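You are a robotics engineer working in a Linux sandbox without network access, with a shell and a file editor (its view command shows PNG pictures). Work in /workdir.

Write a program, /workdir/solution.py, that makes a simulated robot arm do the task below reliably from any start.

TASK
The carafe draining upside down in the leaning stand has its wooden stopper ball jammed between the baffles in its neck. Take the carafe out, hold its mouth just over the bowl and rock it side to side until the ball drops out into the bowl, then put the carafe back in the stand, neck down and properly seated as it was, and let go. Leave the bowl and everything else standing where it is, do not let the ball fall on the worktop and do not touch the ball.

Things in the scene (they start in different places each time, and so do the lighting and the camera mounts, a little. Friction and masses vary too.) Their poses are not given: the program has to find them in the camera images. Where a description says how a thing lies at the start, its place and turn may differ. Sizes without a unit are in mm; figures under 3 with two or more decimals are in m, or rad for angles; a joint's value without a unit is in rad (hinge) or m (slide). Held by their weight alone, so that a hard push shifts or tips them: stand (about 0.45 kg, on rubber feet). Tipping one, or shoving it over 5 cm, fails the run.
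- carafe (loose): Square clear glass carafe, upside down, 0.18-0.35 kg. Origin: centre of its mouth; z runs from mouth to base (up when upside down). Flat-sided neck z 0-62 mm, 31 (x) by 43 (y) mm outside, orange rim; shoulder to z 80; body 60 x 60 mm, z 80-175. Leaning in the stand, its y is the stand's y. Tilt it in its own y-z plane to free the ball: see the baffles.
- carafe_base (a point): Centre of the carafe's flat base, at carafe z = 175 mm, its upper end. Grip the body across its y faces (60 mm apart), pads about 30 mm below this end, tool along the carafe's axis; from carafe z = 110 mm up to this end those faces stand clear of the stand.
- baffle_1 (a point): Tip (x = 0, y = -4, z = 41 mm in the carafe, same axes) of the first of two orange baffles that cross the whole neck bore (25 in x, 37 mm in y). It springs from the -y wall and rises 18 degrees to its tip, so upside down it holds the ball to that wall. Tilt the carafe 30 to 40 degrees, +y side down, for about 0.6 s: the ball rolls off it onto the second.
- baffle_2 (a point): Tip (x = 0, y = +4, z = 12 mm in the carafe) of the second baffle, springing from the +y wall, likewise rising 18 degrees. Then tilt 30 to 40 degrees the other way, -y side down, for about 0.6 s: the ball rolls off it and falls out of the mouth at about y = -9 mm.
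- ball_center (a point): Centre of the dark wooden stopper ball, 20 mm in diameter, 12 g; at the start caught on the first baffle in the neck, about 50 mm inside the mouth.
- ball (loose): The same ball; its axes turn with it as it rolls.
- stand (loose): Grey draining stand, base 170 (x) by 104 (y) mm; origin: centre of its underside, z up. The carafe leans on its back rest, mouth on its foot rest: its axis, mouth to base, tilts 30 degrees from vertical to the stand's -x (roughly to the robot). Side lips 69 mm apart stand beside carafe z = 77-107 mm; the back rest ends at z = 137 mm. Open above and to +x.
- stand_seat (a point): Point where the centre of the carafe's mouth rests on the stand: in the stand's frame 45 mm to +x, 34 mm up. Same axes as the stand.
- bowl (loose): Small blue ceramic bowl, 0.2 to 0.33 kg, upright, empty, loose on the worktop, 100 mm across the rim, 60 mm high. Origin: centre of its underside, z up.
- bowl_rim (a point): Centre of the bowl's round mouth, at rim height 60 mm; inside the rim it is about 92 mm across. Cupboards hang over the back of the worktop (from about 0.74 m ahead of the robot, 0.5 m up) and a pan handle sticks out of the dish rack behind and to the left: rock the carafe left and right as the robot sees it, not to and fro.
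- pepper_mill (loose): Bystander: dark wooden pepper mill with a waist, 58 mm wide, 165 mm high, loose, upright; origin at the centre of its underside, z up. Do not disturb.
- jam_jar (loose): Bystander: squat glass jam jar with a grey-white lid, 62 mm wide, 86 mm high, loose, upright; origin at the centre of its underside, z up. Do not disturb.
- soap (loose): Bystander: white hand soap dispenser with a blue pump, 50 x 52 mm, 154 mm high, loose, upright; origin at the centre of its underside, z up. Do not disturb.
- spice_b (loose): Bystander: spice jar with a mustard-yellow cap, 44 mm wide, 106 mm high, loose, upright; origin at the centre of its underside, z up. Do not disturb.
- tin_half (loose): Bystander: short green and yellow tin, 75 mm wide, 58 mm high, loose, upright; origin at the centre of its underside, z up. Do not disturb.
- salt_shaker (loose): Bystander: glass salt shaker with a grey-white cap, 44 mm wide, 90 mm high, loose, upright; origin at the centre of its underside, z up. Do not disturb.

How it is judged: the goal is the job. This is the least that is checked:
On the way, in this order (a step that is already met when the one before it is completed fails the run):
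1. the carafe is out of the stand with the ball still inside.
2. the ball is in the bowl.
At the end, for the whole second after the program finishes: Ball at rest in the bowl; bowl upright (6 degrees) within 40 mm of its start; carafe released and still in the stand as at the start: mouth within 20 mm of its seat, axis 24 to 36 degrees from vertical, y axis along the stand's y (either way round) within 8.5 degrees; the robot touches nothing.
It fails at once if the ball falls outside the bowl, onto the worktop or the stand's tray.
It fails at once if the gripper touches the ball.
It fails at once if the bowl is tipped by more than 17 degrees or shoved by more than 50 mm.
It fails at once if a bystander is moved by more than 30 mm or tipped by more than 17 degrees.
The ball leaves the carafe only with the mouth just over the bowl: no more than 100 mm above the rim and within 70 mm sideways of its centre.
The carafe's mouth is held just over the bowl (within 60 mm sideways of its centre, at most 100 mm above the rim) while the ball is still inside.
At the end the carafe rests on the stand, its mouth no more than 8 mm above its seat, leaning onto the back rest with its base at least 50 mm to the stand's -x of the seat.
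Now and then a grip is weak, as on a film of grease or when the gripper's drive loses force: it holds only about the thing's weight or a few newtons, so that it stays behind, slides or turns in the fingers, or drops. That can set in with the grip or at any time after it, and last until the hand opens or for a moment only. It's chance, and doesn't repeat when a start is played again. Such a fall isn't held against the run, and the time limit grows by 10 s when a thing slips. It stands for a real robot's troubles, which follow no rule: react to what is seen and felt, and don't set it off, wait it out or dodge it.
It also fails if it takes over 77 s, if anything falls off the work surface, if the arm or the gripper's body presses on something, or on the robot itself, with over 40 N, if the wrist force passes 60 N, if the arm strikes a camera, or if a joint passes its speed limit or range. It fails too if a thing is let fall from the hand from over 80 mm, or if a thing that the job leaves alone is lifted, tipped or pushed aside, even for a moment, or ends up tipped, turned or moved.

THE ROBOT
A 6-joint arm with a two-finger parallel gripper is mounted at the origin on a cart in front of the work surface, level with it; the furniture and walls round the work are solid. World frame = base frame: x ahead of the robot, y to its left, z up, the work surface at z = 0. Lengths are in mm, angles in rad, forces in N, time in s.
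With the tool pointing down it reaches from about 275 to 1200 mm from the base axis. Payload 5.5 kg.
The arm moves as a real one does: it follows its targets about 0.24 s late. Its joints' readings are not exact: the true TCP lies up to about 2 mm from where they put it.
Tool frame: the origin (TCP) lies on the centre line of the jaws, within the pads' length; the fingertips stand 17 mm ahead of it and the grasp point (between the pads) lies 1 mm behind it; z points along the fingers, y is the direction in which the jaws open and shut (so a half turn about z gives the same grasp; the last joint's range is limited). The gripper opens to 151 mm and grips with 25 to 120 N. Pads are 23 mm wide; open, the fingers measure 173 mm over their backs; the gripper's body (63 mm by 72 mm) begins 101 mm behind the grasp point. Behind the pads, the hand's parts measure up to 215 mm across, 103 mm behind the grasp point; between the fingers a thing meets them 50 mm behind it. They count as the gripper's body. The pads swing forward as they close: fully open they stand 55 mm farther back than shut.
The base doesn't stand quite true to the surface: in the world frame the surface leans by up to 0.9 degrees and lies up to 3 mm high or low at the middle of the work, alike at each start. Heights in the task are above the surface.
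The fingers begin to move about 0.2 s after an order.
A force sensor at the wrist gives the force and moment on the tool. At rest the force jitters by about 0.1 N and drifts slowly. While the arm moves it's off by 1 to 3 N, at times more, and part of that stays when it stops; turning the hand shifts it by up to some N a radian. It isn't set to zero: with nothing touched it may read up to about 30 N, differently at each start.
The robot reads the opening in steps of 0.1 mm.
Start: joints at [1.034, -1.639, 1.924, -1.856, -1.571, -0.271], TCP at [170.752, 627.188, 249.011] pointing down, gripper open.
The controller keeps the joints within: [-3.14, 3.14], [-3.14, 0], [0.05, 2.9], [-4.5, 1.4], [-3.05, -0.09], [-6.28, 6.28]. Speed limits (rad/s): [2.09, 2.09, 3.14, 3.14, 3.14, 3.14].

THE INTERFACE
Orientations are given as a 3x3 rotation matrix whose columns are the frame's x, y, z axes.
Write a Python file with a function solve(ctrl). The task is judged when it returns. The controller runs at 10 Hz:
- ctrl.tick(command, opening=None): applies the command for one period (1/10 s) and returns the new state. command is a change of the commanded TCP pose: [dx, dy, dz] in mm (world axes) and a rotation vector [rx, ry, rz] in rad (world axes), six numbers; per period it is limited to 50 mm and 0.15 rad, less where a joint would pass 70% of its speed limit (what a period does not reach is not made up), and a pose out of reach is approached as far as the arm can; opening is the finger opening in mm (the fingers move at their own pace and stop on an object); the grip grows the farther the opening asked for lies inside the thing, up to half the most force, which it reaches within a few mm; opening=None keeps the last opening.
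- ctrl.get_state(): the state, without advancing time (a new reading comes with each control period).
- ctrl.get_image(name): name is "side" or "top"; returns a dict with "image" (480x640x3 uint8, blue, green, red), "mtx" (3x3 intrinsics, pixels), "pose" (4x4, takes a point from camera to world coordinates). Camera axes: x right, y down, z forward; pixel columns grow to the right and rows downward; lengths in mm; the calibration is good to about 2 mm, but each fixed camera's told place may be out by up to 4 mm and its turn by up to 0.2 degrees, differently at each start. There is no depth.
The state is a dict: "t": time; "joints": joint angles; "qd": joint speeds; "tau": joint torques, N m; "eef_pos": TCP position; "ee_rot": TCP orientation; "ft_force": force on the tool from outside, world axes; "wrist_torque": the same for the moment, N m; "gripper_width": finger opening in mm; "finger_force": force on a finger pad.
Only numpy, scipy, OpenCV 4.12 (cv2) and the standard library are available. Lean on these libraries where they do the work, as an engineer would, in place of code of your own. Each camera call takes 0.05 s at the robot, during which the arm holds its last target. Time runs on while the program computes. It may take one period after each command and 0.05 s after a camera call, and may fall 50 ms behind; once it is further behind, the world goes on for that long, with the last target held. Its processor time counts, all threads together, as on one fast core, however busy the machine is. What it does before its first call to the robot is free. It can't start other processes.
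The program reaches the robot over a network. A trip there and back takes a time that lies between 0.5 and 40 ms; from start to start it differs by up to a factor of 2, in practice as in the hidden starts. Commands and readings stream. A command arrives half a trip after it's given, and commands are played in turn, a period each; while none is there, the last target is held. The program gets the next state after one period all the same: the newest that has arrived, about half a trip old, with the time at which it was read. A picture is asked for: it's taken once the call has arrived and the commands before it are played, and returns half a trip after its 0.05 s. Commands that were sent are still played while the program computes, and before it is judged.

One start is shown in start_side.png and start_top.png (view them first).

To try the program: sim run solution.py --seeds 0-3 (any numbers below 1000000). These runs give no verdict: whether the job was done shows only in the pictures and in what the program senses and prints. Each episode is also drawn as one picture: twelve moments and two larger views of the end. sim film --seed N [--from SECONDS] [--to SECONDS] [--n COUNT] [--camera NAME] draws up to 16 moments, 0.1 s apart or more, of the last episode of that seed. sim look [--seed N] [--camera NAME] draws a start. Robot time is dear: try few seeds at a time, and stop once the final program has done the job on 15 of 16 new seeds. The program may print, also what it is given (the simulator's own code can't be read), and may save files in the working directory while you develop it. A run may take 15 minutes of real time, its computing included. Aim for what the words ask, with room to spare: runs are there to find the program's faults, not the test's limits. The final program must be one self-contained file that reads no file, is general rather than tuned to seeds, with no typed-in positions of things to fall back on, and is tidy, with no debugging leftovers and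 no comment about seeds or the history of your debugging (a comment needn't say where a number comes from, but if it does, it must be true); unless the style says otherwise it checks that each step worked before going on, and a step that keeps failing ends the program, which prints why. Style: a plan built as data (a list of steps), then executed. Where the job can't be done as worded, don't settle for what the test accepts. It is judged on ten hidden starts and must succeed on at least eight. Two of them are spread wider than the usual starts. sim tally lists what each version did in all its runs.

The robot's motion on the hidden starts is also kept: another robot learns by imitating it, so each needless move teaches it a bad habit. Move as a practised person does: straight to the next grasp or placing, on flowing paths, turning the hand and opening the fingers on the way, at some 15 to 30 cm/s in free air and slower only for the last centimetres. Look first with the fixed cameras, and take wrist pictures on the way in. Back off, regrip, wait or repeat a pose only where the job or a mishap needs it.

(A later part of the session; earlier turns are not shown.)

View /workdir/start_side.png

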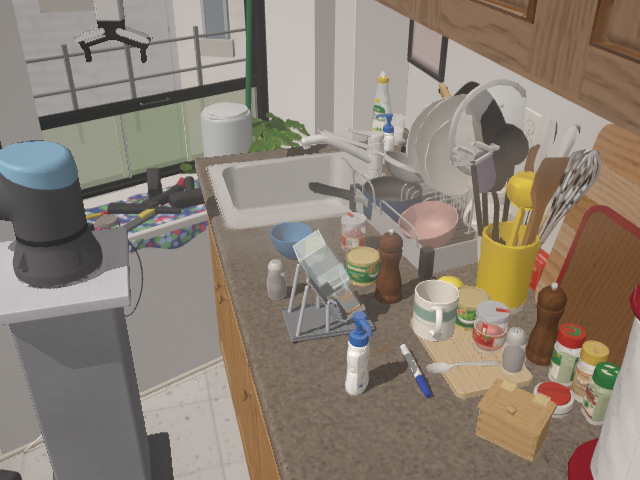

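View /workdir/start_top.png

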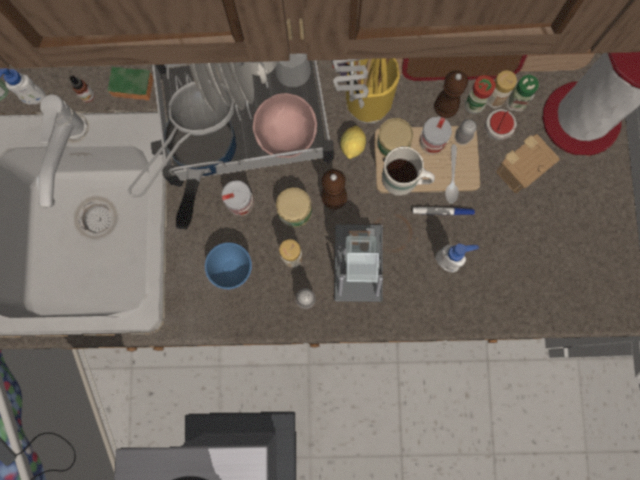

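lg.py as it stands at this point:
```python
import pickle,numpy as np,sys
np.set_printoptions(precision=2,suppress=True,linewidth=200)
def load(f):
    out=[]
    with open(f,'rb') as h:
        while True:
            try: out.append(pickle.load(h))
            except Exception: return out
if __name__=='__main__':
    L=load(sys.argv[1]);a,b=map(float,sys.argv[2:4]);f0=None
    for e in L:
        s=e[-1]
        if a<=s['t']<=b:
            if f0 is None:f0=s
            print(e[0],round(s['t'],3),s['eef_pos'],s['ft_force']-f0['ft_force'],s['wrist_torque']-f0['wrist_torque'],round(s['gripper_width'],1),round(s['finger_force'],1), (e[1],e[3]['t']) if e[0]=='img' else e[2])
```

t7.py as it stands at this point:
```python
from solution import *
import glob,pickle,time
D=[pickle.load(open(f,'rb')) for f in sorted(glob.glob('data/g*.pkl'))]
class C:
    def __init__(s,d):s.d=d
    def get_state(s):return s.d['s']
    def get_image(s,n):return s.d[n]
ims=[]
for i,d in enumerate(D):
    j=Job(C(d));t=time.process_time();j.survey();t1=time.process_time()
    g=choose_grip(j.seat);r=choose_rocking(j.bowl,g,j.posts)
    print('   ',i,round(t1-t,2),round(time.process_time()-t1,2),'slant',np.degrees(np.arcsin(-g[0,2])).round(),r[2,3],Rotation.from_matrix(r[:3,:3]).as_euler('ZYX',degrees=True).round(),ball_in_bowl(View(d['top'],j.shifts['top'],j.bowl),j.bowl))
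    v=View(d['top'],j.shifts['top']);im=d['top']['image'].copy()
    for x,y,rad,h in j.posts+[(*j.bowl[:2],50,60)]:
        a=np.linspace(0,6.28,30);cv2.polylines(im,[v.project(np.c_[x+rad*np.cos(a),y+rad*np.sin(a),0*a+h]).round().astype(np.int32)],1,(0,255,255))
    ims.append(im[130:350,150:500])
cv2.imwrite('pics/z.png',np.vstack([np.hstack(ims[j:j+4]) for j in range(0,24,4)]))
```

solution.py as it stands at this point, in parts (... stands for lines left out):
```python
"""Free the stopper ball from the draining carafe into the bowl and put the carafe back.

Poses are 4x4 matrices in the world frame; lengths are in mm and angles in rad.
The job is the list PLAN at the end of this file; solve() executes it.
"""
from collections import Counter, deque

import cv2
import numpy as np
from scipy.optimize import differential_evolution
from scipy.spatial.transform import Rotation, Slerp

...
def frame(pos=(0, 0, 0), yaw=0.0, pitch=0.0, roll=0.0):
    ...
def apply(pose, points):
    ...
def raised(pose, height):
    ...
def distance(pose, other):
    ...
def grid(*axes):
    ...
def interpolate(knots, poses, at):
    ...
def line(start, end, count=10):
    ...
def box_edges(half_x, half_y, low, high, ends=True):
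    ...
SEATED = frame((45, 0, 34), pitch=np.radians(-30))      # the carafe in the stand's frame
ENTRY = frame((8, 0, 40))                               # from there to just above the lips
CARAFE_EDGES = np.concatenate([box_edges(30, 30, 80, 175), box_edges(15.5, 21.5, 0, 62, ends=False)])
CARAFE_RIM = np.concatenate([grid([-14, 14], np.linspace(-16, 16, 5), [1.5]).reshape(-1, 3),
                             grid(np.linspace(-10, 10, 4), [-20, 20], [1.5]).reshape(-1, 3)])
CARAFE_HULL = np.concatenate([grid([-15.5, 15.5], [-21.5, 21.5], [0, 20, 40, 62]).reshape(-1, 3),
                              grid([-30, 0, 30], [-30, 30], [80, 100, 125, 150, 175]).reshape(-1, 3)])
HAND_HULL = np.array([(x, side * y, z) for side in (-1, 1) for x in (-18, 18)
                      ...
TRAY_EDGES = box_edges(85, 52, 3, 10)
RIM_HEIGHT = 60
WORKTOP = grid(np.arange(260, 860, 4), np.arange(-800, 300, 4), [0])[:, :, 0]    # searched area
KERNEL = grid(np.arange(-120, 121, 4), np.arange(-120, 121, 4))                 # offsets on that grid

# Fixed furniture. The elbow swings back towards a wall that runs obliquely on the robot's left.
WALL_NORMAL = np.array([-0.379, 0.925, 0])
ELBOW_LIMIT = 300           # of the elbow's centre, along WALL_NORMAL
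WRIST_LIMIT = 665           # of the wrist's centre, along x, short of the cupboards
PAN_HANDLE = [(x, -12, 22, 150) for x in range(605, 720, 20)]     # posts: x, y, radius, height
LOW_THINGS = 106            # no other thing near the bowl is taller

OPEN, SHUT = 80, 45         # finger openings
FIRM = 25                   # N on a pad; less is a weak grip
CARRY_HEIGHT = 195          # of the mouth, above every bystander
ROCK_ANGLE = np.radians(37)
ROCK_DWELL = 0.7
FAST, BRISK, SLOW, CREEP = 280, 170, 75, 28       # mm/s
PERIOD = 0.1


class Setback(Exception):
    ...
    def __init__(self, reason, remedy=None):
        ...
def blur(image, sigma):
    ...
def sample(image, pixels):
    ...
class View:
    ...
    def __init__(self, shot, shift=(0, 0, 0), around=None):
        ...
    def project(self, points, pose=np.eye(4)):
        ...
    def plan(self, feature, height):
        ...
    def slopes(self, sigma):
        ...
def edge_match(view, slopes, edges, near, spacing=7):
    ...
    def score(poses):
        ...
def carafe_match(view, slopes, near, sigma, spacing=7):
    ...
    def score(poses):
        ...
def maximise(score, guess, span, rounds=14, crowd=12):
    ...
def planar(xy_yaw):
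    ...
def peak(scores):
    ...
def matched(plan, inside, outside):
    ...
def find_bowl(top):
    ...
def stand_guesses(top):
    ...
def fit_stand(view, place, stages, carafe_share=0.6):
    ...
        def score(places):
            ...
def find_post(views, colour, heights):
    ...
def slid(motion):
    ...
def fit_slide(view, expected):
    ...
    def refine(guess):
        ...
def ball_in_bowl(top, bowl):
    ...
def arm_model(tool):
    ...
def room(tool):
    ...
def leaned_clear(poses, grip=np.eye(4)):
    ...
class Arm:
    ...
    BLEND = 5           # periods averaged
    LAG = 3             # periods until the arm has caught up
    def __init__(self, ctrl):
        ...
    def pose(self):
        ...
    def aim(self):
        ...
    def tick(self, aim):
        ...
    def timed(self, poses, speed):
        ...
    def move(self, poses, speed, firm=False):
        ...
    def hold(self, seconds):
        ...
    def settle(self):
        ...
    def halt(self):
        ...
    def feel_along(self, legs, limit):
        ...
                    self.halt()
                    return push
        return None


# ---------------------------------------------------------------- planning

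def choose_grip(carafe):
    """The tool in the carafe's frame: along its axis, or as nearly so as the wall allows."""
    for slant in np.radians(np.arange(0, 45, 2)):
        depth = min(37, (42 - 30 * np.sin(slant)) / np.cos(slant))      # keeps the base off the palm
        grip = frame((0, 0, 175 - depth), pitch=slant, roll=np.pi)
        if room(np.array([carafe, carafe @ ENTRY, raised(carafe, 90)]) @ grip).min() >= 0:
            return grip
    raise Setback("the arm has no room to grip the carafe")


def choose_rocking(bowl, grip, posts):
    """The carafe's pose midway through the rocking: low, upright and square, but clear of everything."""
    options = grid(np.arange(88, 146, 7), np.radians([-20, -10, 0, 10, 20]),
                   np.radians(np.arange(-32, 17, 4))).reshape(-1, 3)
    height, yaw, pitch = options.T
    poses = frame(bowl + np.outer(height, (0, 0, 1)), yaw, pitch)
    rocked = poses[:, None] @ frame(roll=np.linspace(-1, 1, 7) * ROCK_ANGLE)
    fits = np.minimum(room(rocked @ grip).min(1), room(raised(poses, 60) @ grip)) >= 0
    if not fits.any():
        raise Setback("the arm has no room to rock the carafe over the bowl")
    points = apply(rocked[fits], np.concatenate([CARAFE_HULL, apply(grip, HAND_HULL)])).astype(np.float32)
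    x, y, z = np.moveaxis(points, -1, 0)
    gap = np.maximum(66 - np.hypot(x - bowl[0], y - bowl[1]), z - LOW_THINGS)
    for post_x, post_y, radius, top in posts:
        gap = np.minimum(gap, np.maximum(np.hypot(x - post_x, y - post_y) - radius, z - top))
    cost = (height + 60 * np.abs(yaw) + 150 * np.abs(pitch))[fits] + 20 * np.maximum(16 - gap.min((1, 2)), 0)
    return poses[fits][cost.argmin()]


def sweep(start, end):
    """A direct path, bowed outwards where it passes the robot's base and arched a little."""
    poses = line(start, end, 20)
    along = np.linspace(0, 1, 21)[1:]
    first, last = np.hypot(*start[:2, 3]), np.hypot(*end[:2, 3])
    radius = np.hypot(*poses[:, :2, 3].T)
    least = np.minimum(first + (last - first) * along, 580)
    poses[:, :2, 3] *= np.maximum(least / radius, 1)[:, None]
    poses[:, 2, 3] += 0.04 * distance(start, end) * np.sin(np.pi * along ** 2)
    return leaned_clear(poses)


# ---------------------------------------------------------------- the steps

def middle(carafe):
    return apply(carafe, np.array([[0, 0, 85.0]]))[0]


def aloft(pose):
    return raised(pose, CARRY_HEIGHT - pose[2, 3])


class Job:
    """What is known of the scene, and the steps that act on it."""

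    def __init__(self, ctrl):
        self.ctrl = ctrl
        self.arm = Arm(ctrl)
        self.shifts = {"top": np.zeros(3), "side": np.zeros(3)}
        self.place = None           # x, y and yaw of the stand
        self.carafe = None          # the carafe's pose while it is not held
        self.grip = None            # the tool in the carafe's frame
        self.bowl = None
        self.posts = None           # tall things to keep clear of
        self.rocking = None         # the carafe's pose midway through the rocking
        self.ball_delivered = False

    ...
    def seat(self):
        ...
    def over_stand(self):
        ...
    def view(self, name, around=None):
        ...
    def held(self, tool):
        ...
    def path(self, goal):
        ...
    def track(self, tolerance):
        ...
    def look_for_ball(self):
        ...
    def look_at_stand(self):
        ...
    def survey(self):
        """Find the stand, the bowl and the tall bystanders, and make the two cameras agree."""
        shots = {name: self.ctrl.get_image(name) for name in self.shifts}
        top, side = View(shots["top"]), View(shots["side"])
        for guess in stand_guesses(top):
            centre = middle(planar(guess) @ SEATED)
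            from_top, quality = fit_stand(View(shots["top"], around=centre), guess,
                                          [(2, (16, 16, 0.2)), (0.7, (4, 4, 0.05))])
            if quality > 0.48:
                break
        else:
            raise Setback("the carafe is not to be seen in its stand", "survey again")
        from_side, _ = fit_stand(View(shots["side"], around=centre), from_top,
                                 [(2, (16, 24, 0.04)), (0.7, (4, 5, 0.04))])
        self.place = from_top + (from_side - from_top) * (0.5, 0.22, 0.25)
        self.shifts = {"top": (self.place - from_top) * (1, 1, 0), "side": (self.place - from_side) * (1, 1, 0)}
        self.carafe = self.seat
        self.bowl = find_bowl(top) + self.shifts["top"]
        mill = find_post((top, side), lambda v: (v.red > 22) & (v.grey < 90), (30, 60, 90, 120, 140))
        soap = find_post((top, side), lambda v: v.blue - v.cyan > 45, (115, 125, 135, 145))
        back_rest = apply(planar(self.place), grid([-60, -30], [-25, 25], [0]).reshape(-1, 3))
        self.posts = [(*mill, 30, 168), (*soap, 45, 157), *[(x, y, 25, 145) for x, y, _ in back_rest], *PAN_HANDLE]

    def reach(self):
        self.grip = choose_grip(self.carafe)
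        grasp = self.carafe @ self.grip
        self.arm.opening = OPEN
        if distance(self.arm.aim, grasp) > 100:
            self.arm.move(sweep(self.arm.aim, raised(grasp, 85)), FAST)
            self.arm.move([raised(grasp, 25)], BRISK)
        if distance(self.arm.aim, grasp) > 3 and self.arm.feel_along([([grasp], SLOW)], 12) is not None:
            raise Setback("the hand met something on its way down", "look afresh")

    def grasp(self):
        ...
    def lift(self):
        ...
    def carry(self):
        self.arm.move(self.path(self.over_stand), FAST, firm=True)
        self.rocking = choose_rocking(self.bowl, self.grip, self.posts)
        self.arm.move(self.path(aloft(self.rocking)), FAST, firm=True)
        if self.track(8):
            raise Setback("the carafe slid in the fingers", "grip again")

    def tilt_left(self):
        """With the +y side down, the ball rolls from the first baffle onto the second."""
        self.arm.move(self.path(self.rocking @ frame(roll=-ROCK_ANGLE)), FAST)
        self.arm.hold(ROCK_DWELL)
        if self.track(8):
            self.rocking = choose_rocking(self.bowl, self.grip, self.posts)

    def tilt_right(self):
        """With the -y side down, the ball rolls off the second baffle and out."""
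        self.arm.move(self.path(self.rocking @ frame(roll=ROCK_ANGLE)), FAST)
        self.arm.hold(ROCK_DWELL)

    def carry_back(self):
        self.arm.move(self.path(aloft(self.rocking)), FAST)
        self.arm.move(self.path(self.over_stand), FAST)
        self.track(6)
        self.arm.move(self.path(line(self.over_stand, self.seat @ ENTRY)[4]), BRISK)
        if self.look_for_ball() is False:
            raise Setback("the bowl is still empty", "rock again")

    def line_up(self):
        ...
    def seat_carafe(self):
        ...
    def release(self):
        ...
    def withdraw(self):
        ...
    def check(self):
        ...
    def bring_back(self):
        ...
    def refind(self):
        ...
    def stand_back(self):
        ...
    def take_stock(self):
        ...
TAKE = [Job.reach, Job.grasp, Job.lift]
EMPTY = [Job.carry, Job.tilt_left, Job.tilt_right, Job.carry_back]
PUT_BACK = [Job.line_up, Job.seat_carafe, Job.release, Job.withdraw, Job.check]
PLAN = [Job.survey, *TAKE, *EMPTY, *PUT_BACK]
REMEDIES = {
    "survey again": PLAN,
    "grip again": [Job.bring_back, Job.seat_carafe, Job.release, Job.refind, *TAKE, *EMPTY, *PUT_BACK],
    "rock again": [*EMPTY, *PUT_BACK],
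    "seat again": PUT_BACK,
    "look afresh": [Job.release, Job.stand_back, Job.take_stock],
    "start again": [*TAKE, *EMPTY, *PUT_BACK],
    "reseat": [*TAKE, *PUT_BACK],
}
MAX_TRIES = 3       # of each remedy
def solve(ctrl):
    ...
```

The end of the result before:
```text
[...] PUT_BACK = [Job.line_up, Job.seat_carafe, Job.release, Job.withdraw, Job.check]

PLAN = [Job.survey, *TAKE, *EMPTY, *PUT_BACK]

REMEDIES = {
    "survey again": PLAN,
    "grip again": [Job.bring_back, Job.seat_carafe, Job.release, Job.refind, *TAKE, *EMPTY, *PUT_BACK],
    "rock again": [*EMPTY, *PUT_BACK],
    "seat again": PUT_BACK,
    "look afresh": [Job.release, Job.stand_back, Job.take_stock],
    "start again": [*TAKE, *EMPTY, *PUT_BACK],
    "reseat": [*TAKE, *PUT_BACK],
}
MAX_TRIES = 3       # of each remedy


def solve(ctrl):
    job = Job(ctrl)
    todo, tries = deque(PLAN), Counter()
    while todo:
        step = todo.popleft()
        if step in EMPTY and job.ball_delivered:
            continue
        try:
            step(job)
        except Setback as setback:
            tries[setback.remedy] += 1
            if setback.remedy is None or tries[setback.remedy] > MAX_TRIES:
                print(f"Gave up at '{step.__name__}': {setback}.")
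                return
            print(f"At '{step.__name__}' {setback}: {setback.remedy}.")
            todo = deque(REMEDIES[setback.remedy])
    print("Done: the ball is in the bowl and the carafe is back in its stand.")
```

```bash
cd /workdir; sim run solution.py --seeds 100-115 | tee final.txt | grep -v -E "drawn|printed"; sim tally | tail -4
```

```text
seed 100: ran (18.89 s, 0.49 s of it while the program computed)
  peaks (forces smoothed over 0.04 s; joint_speed as a share of its limit): {'wrist_N': 11.52, 'joint_speed': 0.31}
    Done: the ball is in the bowl and the carafe is back in its stand.
seed 101: ran (20.07 s, 0.38 s of it while the program computed)
  peaks (forces smoothed over 0.04 s; joint_speed as a share of its limit): {'wrist_N': 8.26, 'joint_speed': 0.42}
    Done: the ball is in the bowl and the carafe is back in its stand.
seed 102: ran (18.88 s, 0.47 s of it while the program computed)
  peaks (forces smoothed over 0.04 s; joint_speed as a share of its limit): {'wrist_N': 7.76, 'joint_speed': 0.32}
    Done: the ball is in the bowl and the carafe is back in its stand.
seed 103: stopped at 5.31 s: the force at the wrist passed 60 N (5.31 s, 0.36 s of it while the program computed)
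  peaks (forces smoothed over 0.04 s; joint_speed as a share of its limit): {'wrist_N': 60.77, 'joint_speed': 0.29}
seed 104: ran (19.8 s, 0.32 s of it while the program computed)
  peaks (forces smoothed over 0.04 s; joint_speed as a share of its limit): {'wrist_N': 10.89, 'joint_speed': 0.3}
    At 'lift' the grip is weak: grip again.
    Done: the ball is in the bowl and the carafe is back in its stand.
seed 105: ran (19.56 s, 0.26 s of it while the program computed)
  peaks (forces smoothed over 0.04 s; joint_speed as a share of its limit): {'wrist_N': 14.05, 'joint_speed': 0.32}
    Done: the ball is in the bowl and the carafe is back in its stand.
seed 106: ran (19.47 s, 0.15 s of it while the program computed)
  peaks (forces smoothed over 0.04 s; joint_speed as a share of its limit): {'wrist_N': 8.62, 'joint_speed': 0.34}
    Done: the ball is in the bowl and the carafe is back in its stand.
seed 107: ran (19.97 s, 0.38 s of it while the program computed)
  peaks (forces smoothed over 0.04 s; joint_speed as a share of its limit): {'wrist_N': 8.59, 'joint_speed': 0.41}
    Done: the ball is in the bowl and the carafe is back in its stand.
seed 108: ran (19.82 s, 0.42 s of it while the program computed)
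  peaks (forces smoothed over 0.04 s; joint_speed as a share of its limit): {'wrist_N': 9.3, 'joint_speed': 0.28}
    Done: the ball is in the bowl and the carafe is back in its stand.
seed 109: ran (19.21 s, 0.15 s of it while the program computed)
  peaks (forces smoothed over 0.04 s; joint_speed as a share of its limit): {'wrist_N': 8.38, 'joint_speed': 0.44}
    Done: the ball is in the bowl and the carafe is back in its stand.
seed 110: ran (19.92 s, 0.47 s of it while the program computed)
  peaks (forces smoothed over 0.04 s; joint_speed as a share of its limit): {'wrist_N': 8.59, 'joint_speed': 0.46}
    Done: the ball is in the bowl and the carafe is back in its stand.
seed 111: ran (24.17 s, 0.3 s of it while the program computed)
  peaks (forces smoothed over 0.04 s; joint_speed as a share of its limit): {'wrist_N': 9.19, 'joint_speed': 0.28}
    At 'lift' the grip is weak: grip again.
    At 'lift' the grip is weak: grip again.
    Done: the ball is in the bowl and the carafe is back in its stand.
seed 112: ran (18.84 s, 0.24 s of it while the program computed)
  peaks (forces smoothed over 0.04 s; joint_speed as a share of its limit): {'wrist_N': 10.73, 'joint_speed': 0.33}
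    Done: the ball is in the bowl and the carafe is back in its stand.
seed 113: ran (21.54 s, 0.38 s of it while the program computed)
  peaks (forces smoothed over 0.04 s; joint_speed as a share of its limit): {'wrist_N': 8.55, 'joint_speed': 0.28}
    At 'lift' the grip is weak: grip again.
    Done: the ball is in the bowl and the carafe is back in its stand.
seed 114: ran (19.12 s, 0.19 s of it while the program computed)
  peaks (forces smoothed over 0.04 s; joint_speed as a share of its limit): {'wrist_N': 8.97, 'joint_speed': 0.36}
    Done: the ball is in the bowl and the carafe is back in its stand.
seed 115: ran (19.42 s, 0.22 s of it while the program computed)
  peaks (forces smoothed over 0.04 s; joint_speed as a share of its limit): {'wrist_N': 8.28, 'joint_speed': 0.46}
    Done: the ball is in the bowl and the carafe is back in its stand.
16 run
version 14, dev.py: 1 runs, on seeds 0; peak wrist force 9 N, highest fall 48 mm, largest shift of a thing to be left alone 0 mm
version 15, dev.py: 1 runs, on seeds 6; peak wrist force 10 N, highest fall 73 mm, largest shift of a thing to be left alone 0 mm
version 16, dev.py: 1 runs, on seeds 6; peak wrist force 10 N, highest fall 78 mm, largest shift of a thing to be left alone 0 mm
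version 17, solution.py as it stands: 16 runs, on seeds 100-115; peak wrist force 61 N, highest fall 90 mm, largest shift of a thing to be left alone 0 mm
```

```bash
cd /workdir; sim tally; grep drawn final.txt | head -4; sim film --seed 103 --from 4.5 --to 5.3 --n 4 --camera side; cp pics/film_*_103.png pics/last.png
```

View /workdir/pics/last.png

```text
versions 1-5: 33 runs
version 6, dev.py: 8 runs, on seeds 4-11; peak wrist force 11 N, highest fall 77 mm, largest shift of a thing to be left alone 0 mm
version 7, dev.py: 1 runs, on seeds 4; peak wrist force 10 N, highest fall 48 mm, largest shift of a thing to be left alone 108 mm
version 8, dev.py: 1 runs, on seeds 2; peak wrist force 11 N, highest fall 45 mm, largest shift of a thing to be left alone 0 mm
version 9, dev.py: 1 runs, on seeds 5; peak wrist force 10 N, highest fall 55 mm, largest shift of a thing to be left alone 0 mm
version 10, dev.py: 1 runs, on seeds 2; peak wrist force 11 N, highest fall 58 mm, largest shift of a thing to be left alone 0 mm
version 11, dev.py: 1 runs, on seeds 4; peak wrist force 10 N, highest fall 47 mm, largest shift of a thing to be left alone 0 mm
version 12, dev.py: 1 runs, on seeds 4; peak wrist force 10 N, highest fall 41 mm, largest shift of a thing to be left alone 0 mm
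version 13, dev.py: 1 runs, on seeds 2; peak wrist force 11 N, highest fall 51 mm, largest shift of a thing to be left alone 0 mm
version 14, dev.py: 1 runs, on seeds 0; peak wrist force 9 N, highest fall 48 mm, largest shift of a thing to be left alone 0 mm
version 15, dev.py: 1 runs, on seeds 6; peak wrist force 10 N, highest fall 73 mm, largest shift of a thing to be left alone 0 mm
version 16, dev.py: 1 runs, on seeds 6; peak wrist force 10 N, highest fall 78 mm, largest shift of a thing to be left alone 0 mm
version 17, solution.py as it stands: 16 runs, on seeds 100-115; peak wrist force 61 N, highest fall 90 mm, largest shift of a thing to be left alone 0 mm
seed 100 drawn, picture: /workdir/pics/film_67_100.png
seed 101 drawn, picture: /workdir/pics/film_67_101.png
seed 102 drawn, picture: /workdir/pics/film_67_102.png
seed 103 drawn, picture: /workdir/pics/film_67_103.png
picture: /workdir/pics/part_5_103.png
```

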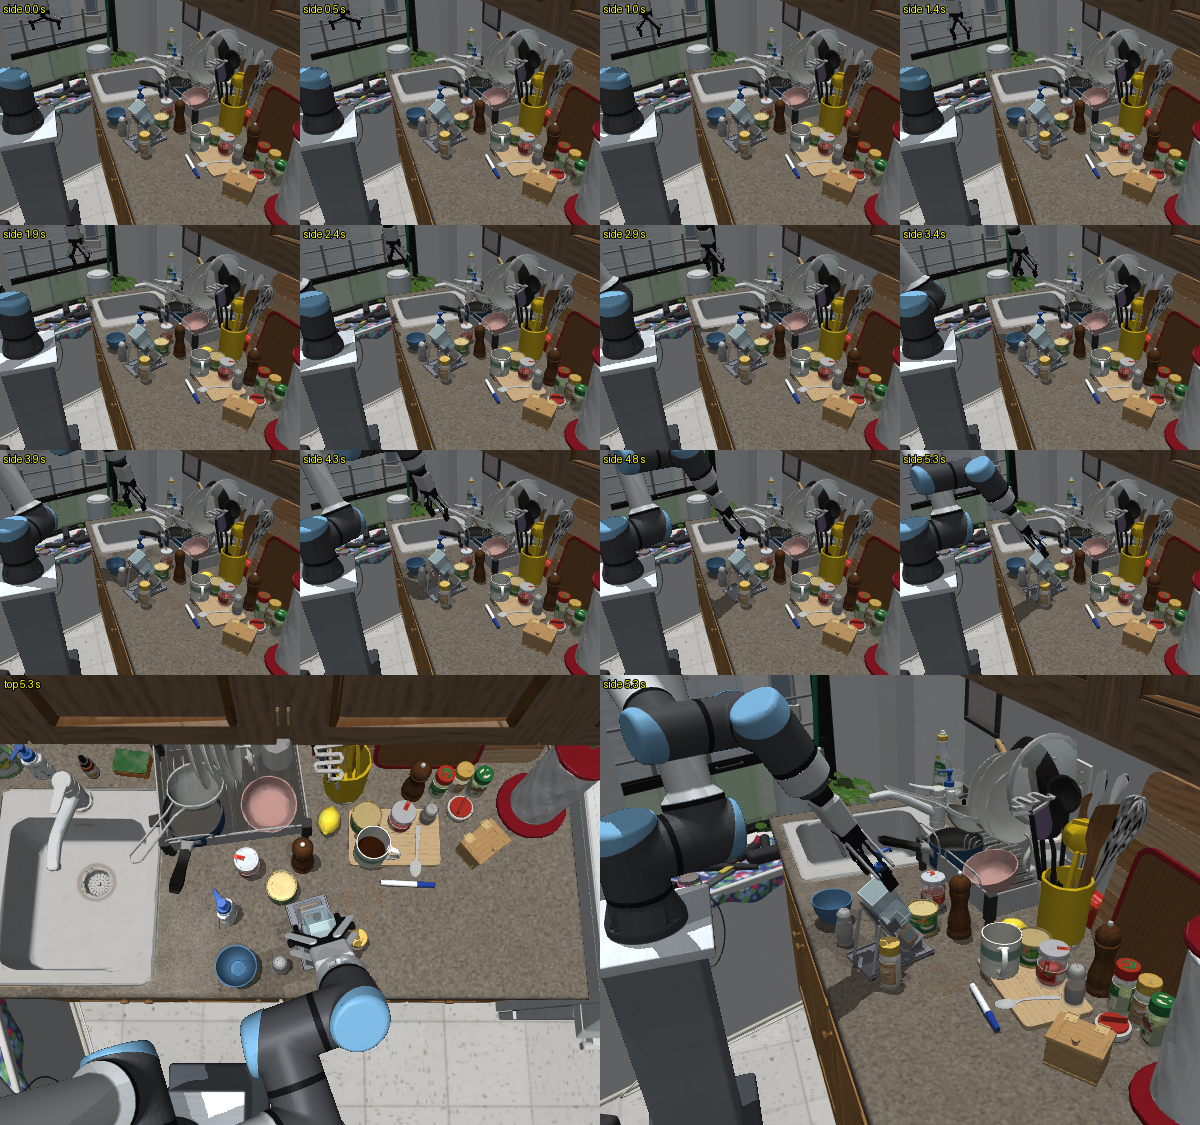

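```bash
cd /workdir; cat > t12.py <<'E'
from lg import *
import glob
for f in sorted(glob.glob('logs/r*'))[int(sys.argv[1]):]:
    S=[e[-1] for e in load(f)];P=np.array([s['eef_pos'] for s in S]);F=np.array([s['finger_force'] for s in S])
    k=np.argmax(F>40);g=P[k-2];y=S[k]['ee_rot'][:,1]
    h=P[:k,2]-g[2];i=np.where(h>90)[0][-1] if (h>90).any() else 0
    e=(P[i:k]-g)@y
    m=np.where(F>40)[0][-1];g2=P[m];j=np.where(P[:m,2]-g2[2]>100)[0][-1]
    print(f,'reach err at h=75,65,55',np.interp([-75,-65,-55],-h[i:],e),'return at h=70,50,30',np.interp([-70,-50,-30],g2[2]-P[j:m,2],(P[j:m]-g2)@y))
E
python3 t12.py 4
```

```text
logs/r1799217938.415.pkl reach err at h=75,65,55 [-15.05  -8.28  -4.18] return at h=70,50,30 [0.3  0.23 0.13]
logs/r1799217938.416.pkl reach err at h=75,65,55 [-16.13  -9.01  -4.65] return at h=70,50,30 [0.2  0.13 0.05]
logs/r1799217938.424.pkl reach err at h=75,65,55 [-14.81  -8.1   -4.05] return at h=70,50,30 [0.25 0.24 0.15]
logs/r1799217938.429.pkl reach err at h=75,65,55 [-15.77  -8.62  -4.33] return at h=70,50,30 [0.29 0.27 0.17]
logs/r1799218013.287.pkl reach err at h=75,65,55 [-13.2   -7.2   -3.57] return at h=70,50,30 [0.36 0.29 0.19]
logs/r1799218015.600.pkl reach err at h=75,65,55 [-12.45  -6.67  -3.23] return at h=70,50,30 [0.31 0.33 0.25]
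logs/r1799218015.749.pkl reach err at h=75,65,55 [-16.84  -9.32  -4.77] return at h=70,50,30 [0.31 0.22 0.09]
logs/r1799218030.178.pkl reach err at h=75,65,55 [-16.69  -9.27  -4.77] return at h=70,50,30 [0.24 0.18 0.07]
Traceback (most recent call last):
  File "/workdir/t12.py", line 8, in <module>
    m=np.where(F>40)[0][-1];g2=P[m];j=np.where(P[:m,2]-g2[2]>100)[0][-1]
                                      ~~~~~~~~~~~~~~~~~~~~~~~~~~~~~~^^^^
IndexError: index -1 is out of bounds for axis 0 with size 0
```

```bash
cd /workdir; python3 - <<'E'
s=open('solution.py').read()
def rep(a,b):
    global s
    assert s.count(a)==1,a
    s=s.replace(a,b)
rep("sweep(self.arm.aim, raised(grasp, 85))","sweep(self.arm.aim, raised(grasp, HOVER))")
rep("CARRY_HEIGHT = 195 ","HOVER = 130                 # above the grasp: the hand is centred before it comes down to the carafe\nCARRY_HEIGHT = 195 ")
rep("0.04 * distance(start, end)","0.025 * distance(start, end)")
rep("raised(carafe, 90)]) @ grip","raised(carafe, HOVER)]) @ grip")
rep("ROCK_ANGLE = np.radians(37)","ROCK_ANGLE = np.radians(36)")
i=s.index("def choose_rocking");j=s.index("def sweep")
s=s[:i]+'''def choose_rocking(bowl, grip, posts):
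    """The carafe's poses midway through the rocking, tilted left and tilted right.

    They are as low, upright and square to the robot as the room and the bowl's neighbours allow.
    Height counts most in the tilt to the right, where the ball drops.
    """
    heights = np.arange(88, 146, 7)
    yaw, pitch = np.radians(grid(np.arange(-40, 41, 10), np.arange(-32, 17, 4)).reshape(-1, 2).T)
    level = frame(bowl, yaw, pitch)
    hull = np.concatenate([CARAFE_HULL, apply(grip, HAND_HULL)])
    cost = 50 * np.abs(yaw) + 110 * np.abs(pitch)
    cost[np.minimum(room(raised(level, 90) @ grip), room(raised(level, 170) @ grip)) < 0] = np.inf
    tilts = []
    for side, height_weight in ((-1, 0.3), (1, 1.5)):
        swing = level[:, None] @ frame(roll=side * ROCK_ANGLE * np.array([0.35, 0.7, 1]))
        x, y, z = np.moveaxis(apply(swing, hull), -1, 0)
        beneath = np.where(np.hypot(x - bowl[0], y - bowl[1]) > 50, LOW_THINGS, 0)
        for post_x, post_y, radius, top in posts:
            beneath = np.maximum(beneath, top * (np.hypot(x - post_x, y - post_y) < radius + CLEARANCE))
        needed = (beneath + CLEARANCE - z).max((1, 2))
        costs = np.array([height_weight * h + 20 * np.maximum(needed - h, 0)
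                          + np.where(room(raised(swing, h) @ grip).min(1) < 0, np.inf, 0) for h in heights])
        cost = cost + costs.min(0)
        tilts.append(frame(np.outer(heights[costs.argmin(0)], (0, 0, 1))) @ swing[:, -1])
    best = cost.argmin()
    if np.isinf(cost[best]):
        raise Setback("the arm has no room to rock the carafe over the bowl")
    return Rocking(aloft(level[best]), tilts[0][best], tilts[1][best])


'''.replace("The carafe's poses midway through the rocking, tilted left and tilted right.","The carafe's poses above the bowl, tilted left and tilted right.")+s[j:]
d='''def aloft(pose):
    return raised(pose, CARRY_HEIGHT - pose[2, 3])


'''
rep(d,'');rep("def choose_grip",'Rocking = namedtuple("Rocking", "above left right")\n\n\n'+d+"def choose_grip")
rep("Counter, deque","Counter, deque, namedtuple")
s=s.replace("aloft(self.rocking)","self.rocking.above")
rep("self.rocking @ frame(roll=-ROCK_ANGLE)","self.rocking.left");rep("self.rocking @ frame(roll=ROCK_ANGLE)","self.rocking.right")
rep("        self.rocking = None         # the carafe's pose midway through the rocking","        self.rocking = None")
rep("LOW_THINGS = 106 ","CLEARANCE = 13              # from the bowl's neighbours\nLOW_THINGS = 106 ")
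rep("self.posts = [(*mill, 30, 168), (*soap, 45, 157), *[(x, y, 25, 145) for x, y, _ in back_rest], *PAN_HANDLE]",
"""self.posts = [(*mill, 28, 155), (*mill, 10, 166), *[(x, y, 8, 155) for x, y in pump_outline(top, soap)],
                      *[(x, y, 25, 145) for x, y, _ in back_rest], *PAN_HANDLE]""")
rep("lambda v: v.blue - v.cyan > 45, (115","pump_blue, (115")
rep("def slid(",'''def pump_blue(view):
    return view.blue - view.cyan > 45


def pump_outline(top, soap):
    """Points that cover the soap's pump and its spout, whichever way that points."""
    spots = grid(np.arange(-56, 57, 8), np.arange(-56, 57, 8), [145]).reshape(-1, 3)
    in_collar = np.hypot(*spots[:, :2].T) < 10
    spots[:, :2] += soap
    blue = sample(blur(np.float32(top.blue > 30), 1), top.project(spots)) > 0.3
    blue &= sample(blur(np.float32(pump_blue(top)), 2), top.project(spots)) > 0.05
    return spots[blue | in_collar, :2]


def slid(''')
open('solution.py','w').write(s)
t=open('t7.py').read()
t=t.replace("r[2,3],Rotation.from_matrix(r[:3,:3])","r.left[2,3],r.right[2,3],len(j.posts),Rotation.from_matrix(r.above[:3,:3])")
open('t7.py','w').write(t)
E
OMP_NUM_THREADS=1 python3 t7.py
```

View /workdir/pics/z.png

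```text
    0 0.37 0.04 slant -0.0 88.0 88.0 28 [0. 4. 0.] False
    1 0.34 0.04 slant 26.0 95.0 95.0 37 [  0. -20.   0.] False
    2 0.34 0.04 slant 12.0 88.0 88.0 33 [0. 0. 0.] False
    3 0.4 0.05 slant -0.0 88.0 88.0 31 [-20.  -4.   0.] False
    4 0.5 0.06 slant 28.0 88.0 88.0 33 [  0. -16.   0.] False
    5 0.5 0.05 slant 26.0 88.0 88.0 31 [  0. -12.   0.] False
    6 0.45 0.06 slant 18.0 88.0 137.0 32 [  0. -16.   0.] False
    7 0.39 0.04 slant 8.0 95.0 88.0 32 [0. 0. 0.] False
    8 0.34 0.04 slant 14.0 88.0 88.0 41 [0. 0. 0.] False
    9 0.35 0.04 slant -0.0 144.0 88.0 34 [-20.  -4.   0.] False
    10 0.44 0.04 slant 12.0 88.0 88.0 33 [ 0. -8.  0.] False
    11 0.41 0.04 slant 16.0 88.0 88.0 36 [ 0. -4.  0.] False
    12 0.45 0.04 slant -0.0 88.0 88.0 34 [0. 0. 0.] False
    13 0.45 0.05 slant -0.0 95.0 88.0 33 [0. 0. 0.] False
    14 0.41 0.04 slant -0.0 88.0 88.0 32 [0. 4. 0.] False
    15 0.44 0.05 slant 20.0 88.0 88.0 31 [0. 0. 0.] False
    16 0.39 0.04 slant -0.0 88.0 88.0 33 [0. 4. 0.] False
    17 0.43 0.05 slant 22.0 88.0 88.0 28 [0. 0. 0.] False
    18 0.46 0.05 slant -0.0 130.0 88.0 31 [0. 0. 0.] False
    19 0.39 0.04 slant -0.0 88.0 88.0 30 [0. 4. 0.] False
    20 0.46 0.05 slant -0.0 123.0 109.0 36 [0. 0. 0.] False
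    21 0.45 0.04 slant -0.0 88.0 88.0 30 [0. 0. 0.] False
    22 0.45 0.05 slant -0.0 88.0 88.0 32 [0. 0. 0.] False
    23 0.42 0.05 slant 10.0 88.0 88.0 35 [0. 0. 0.] False
```

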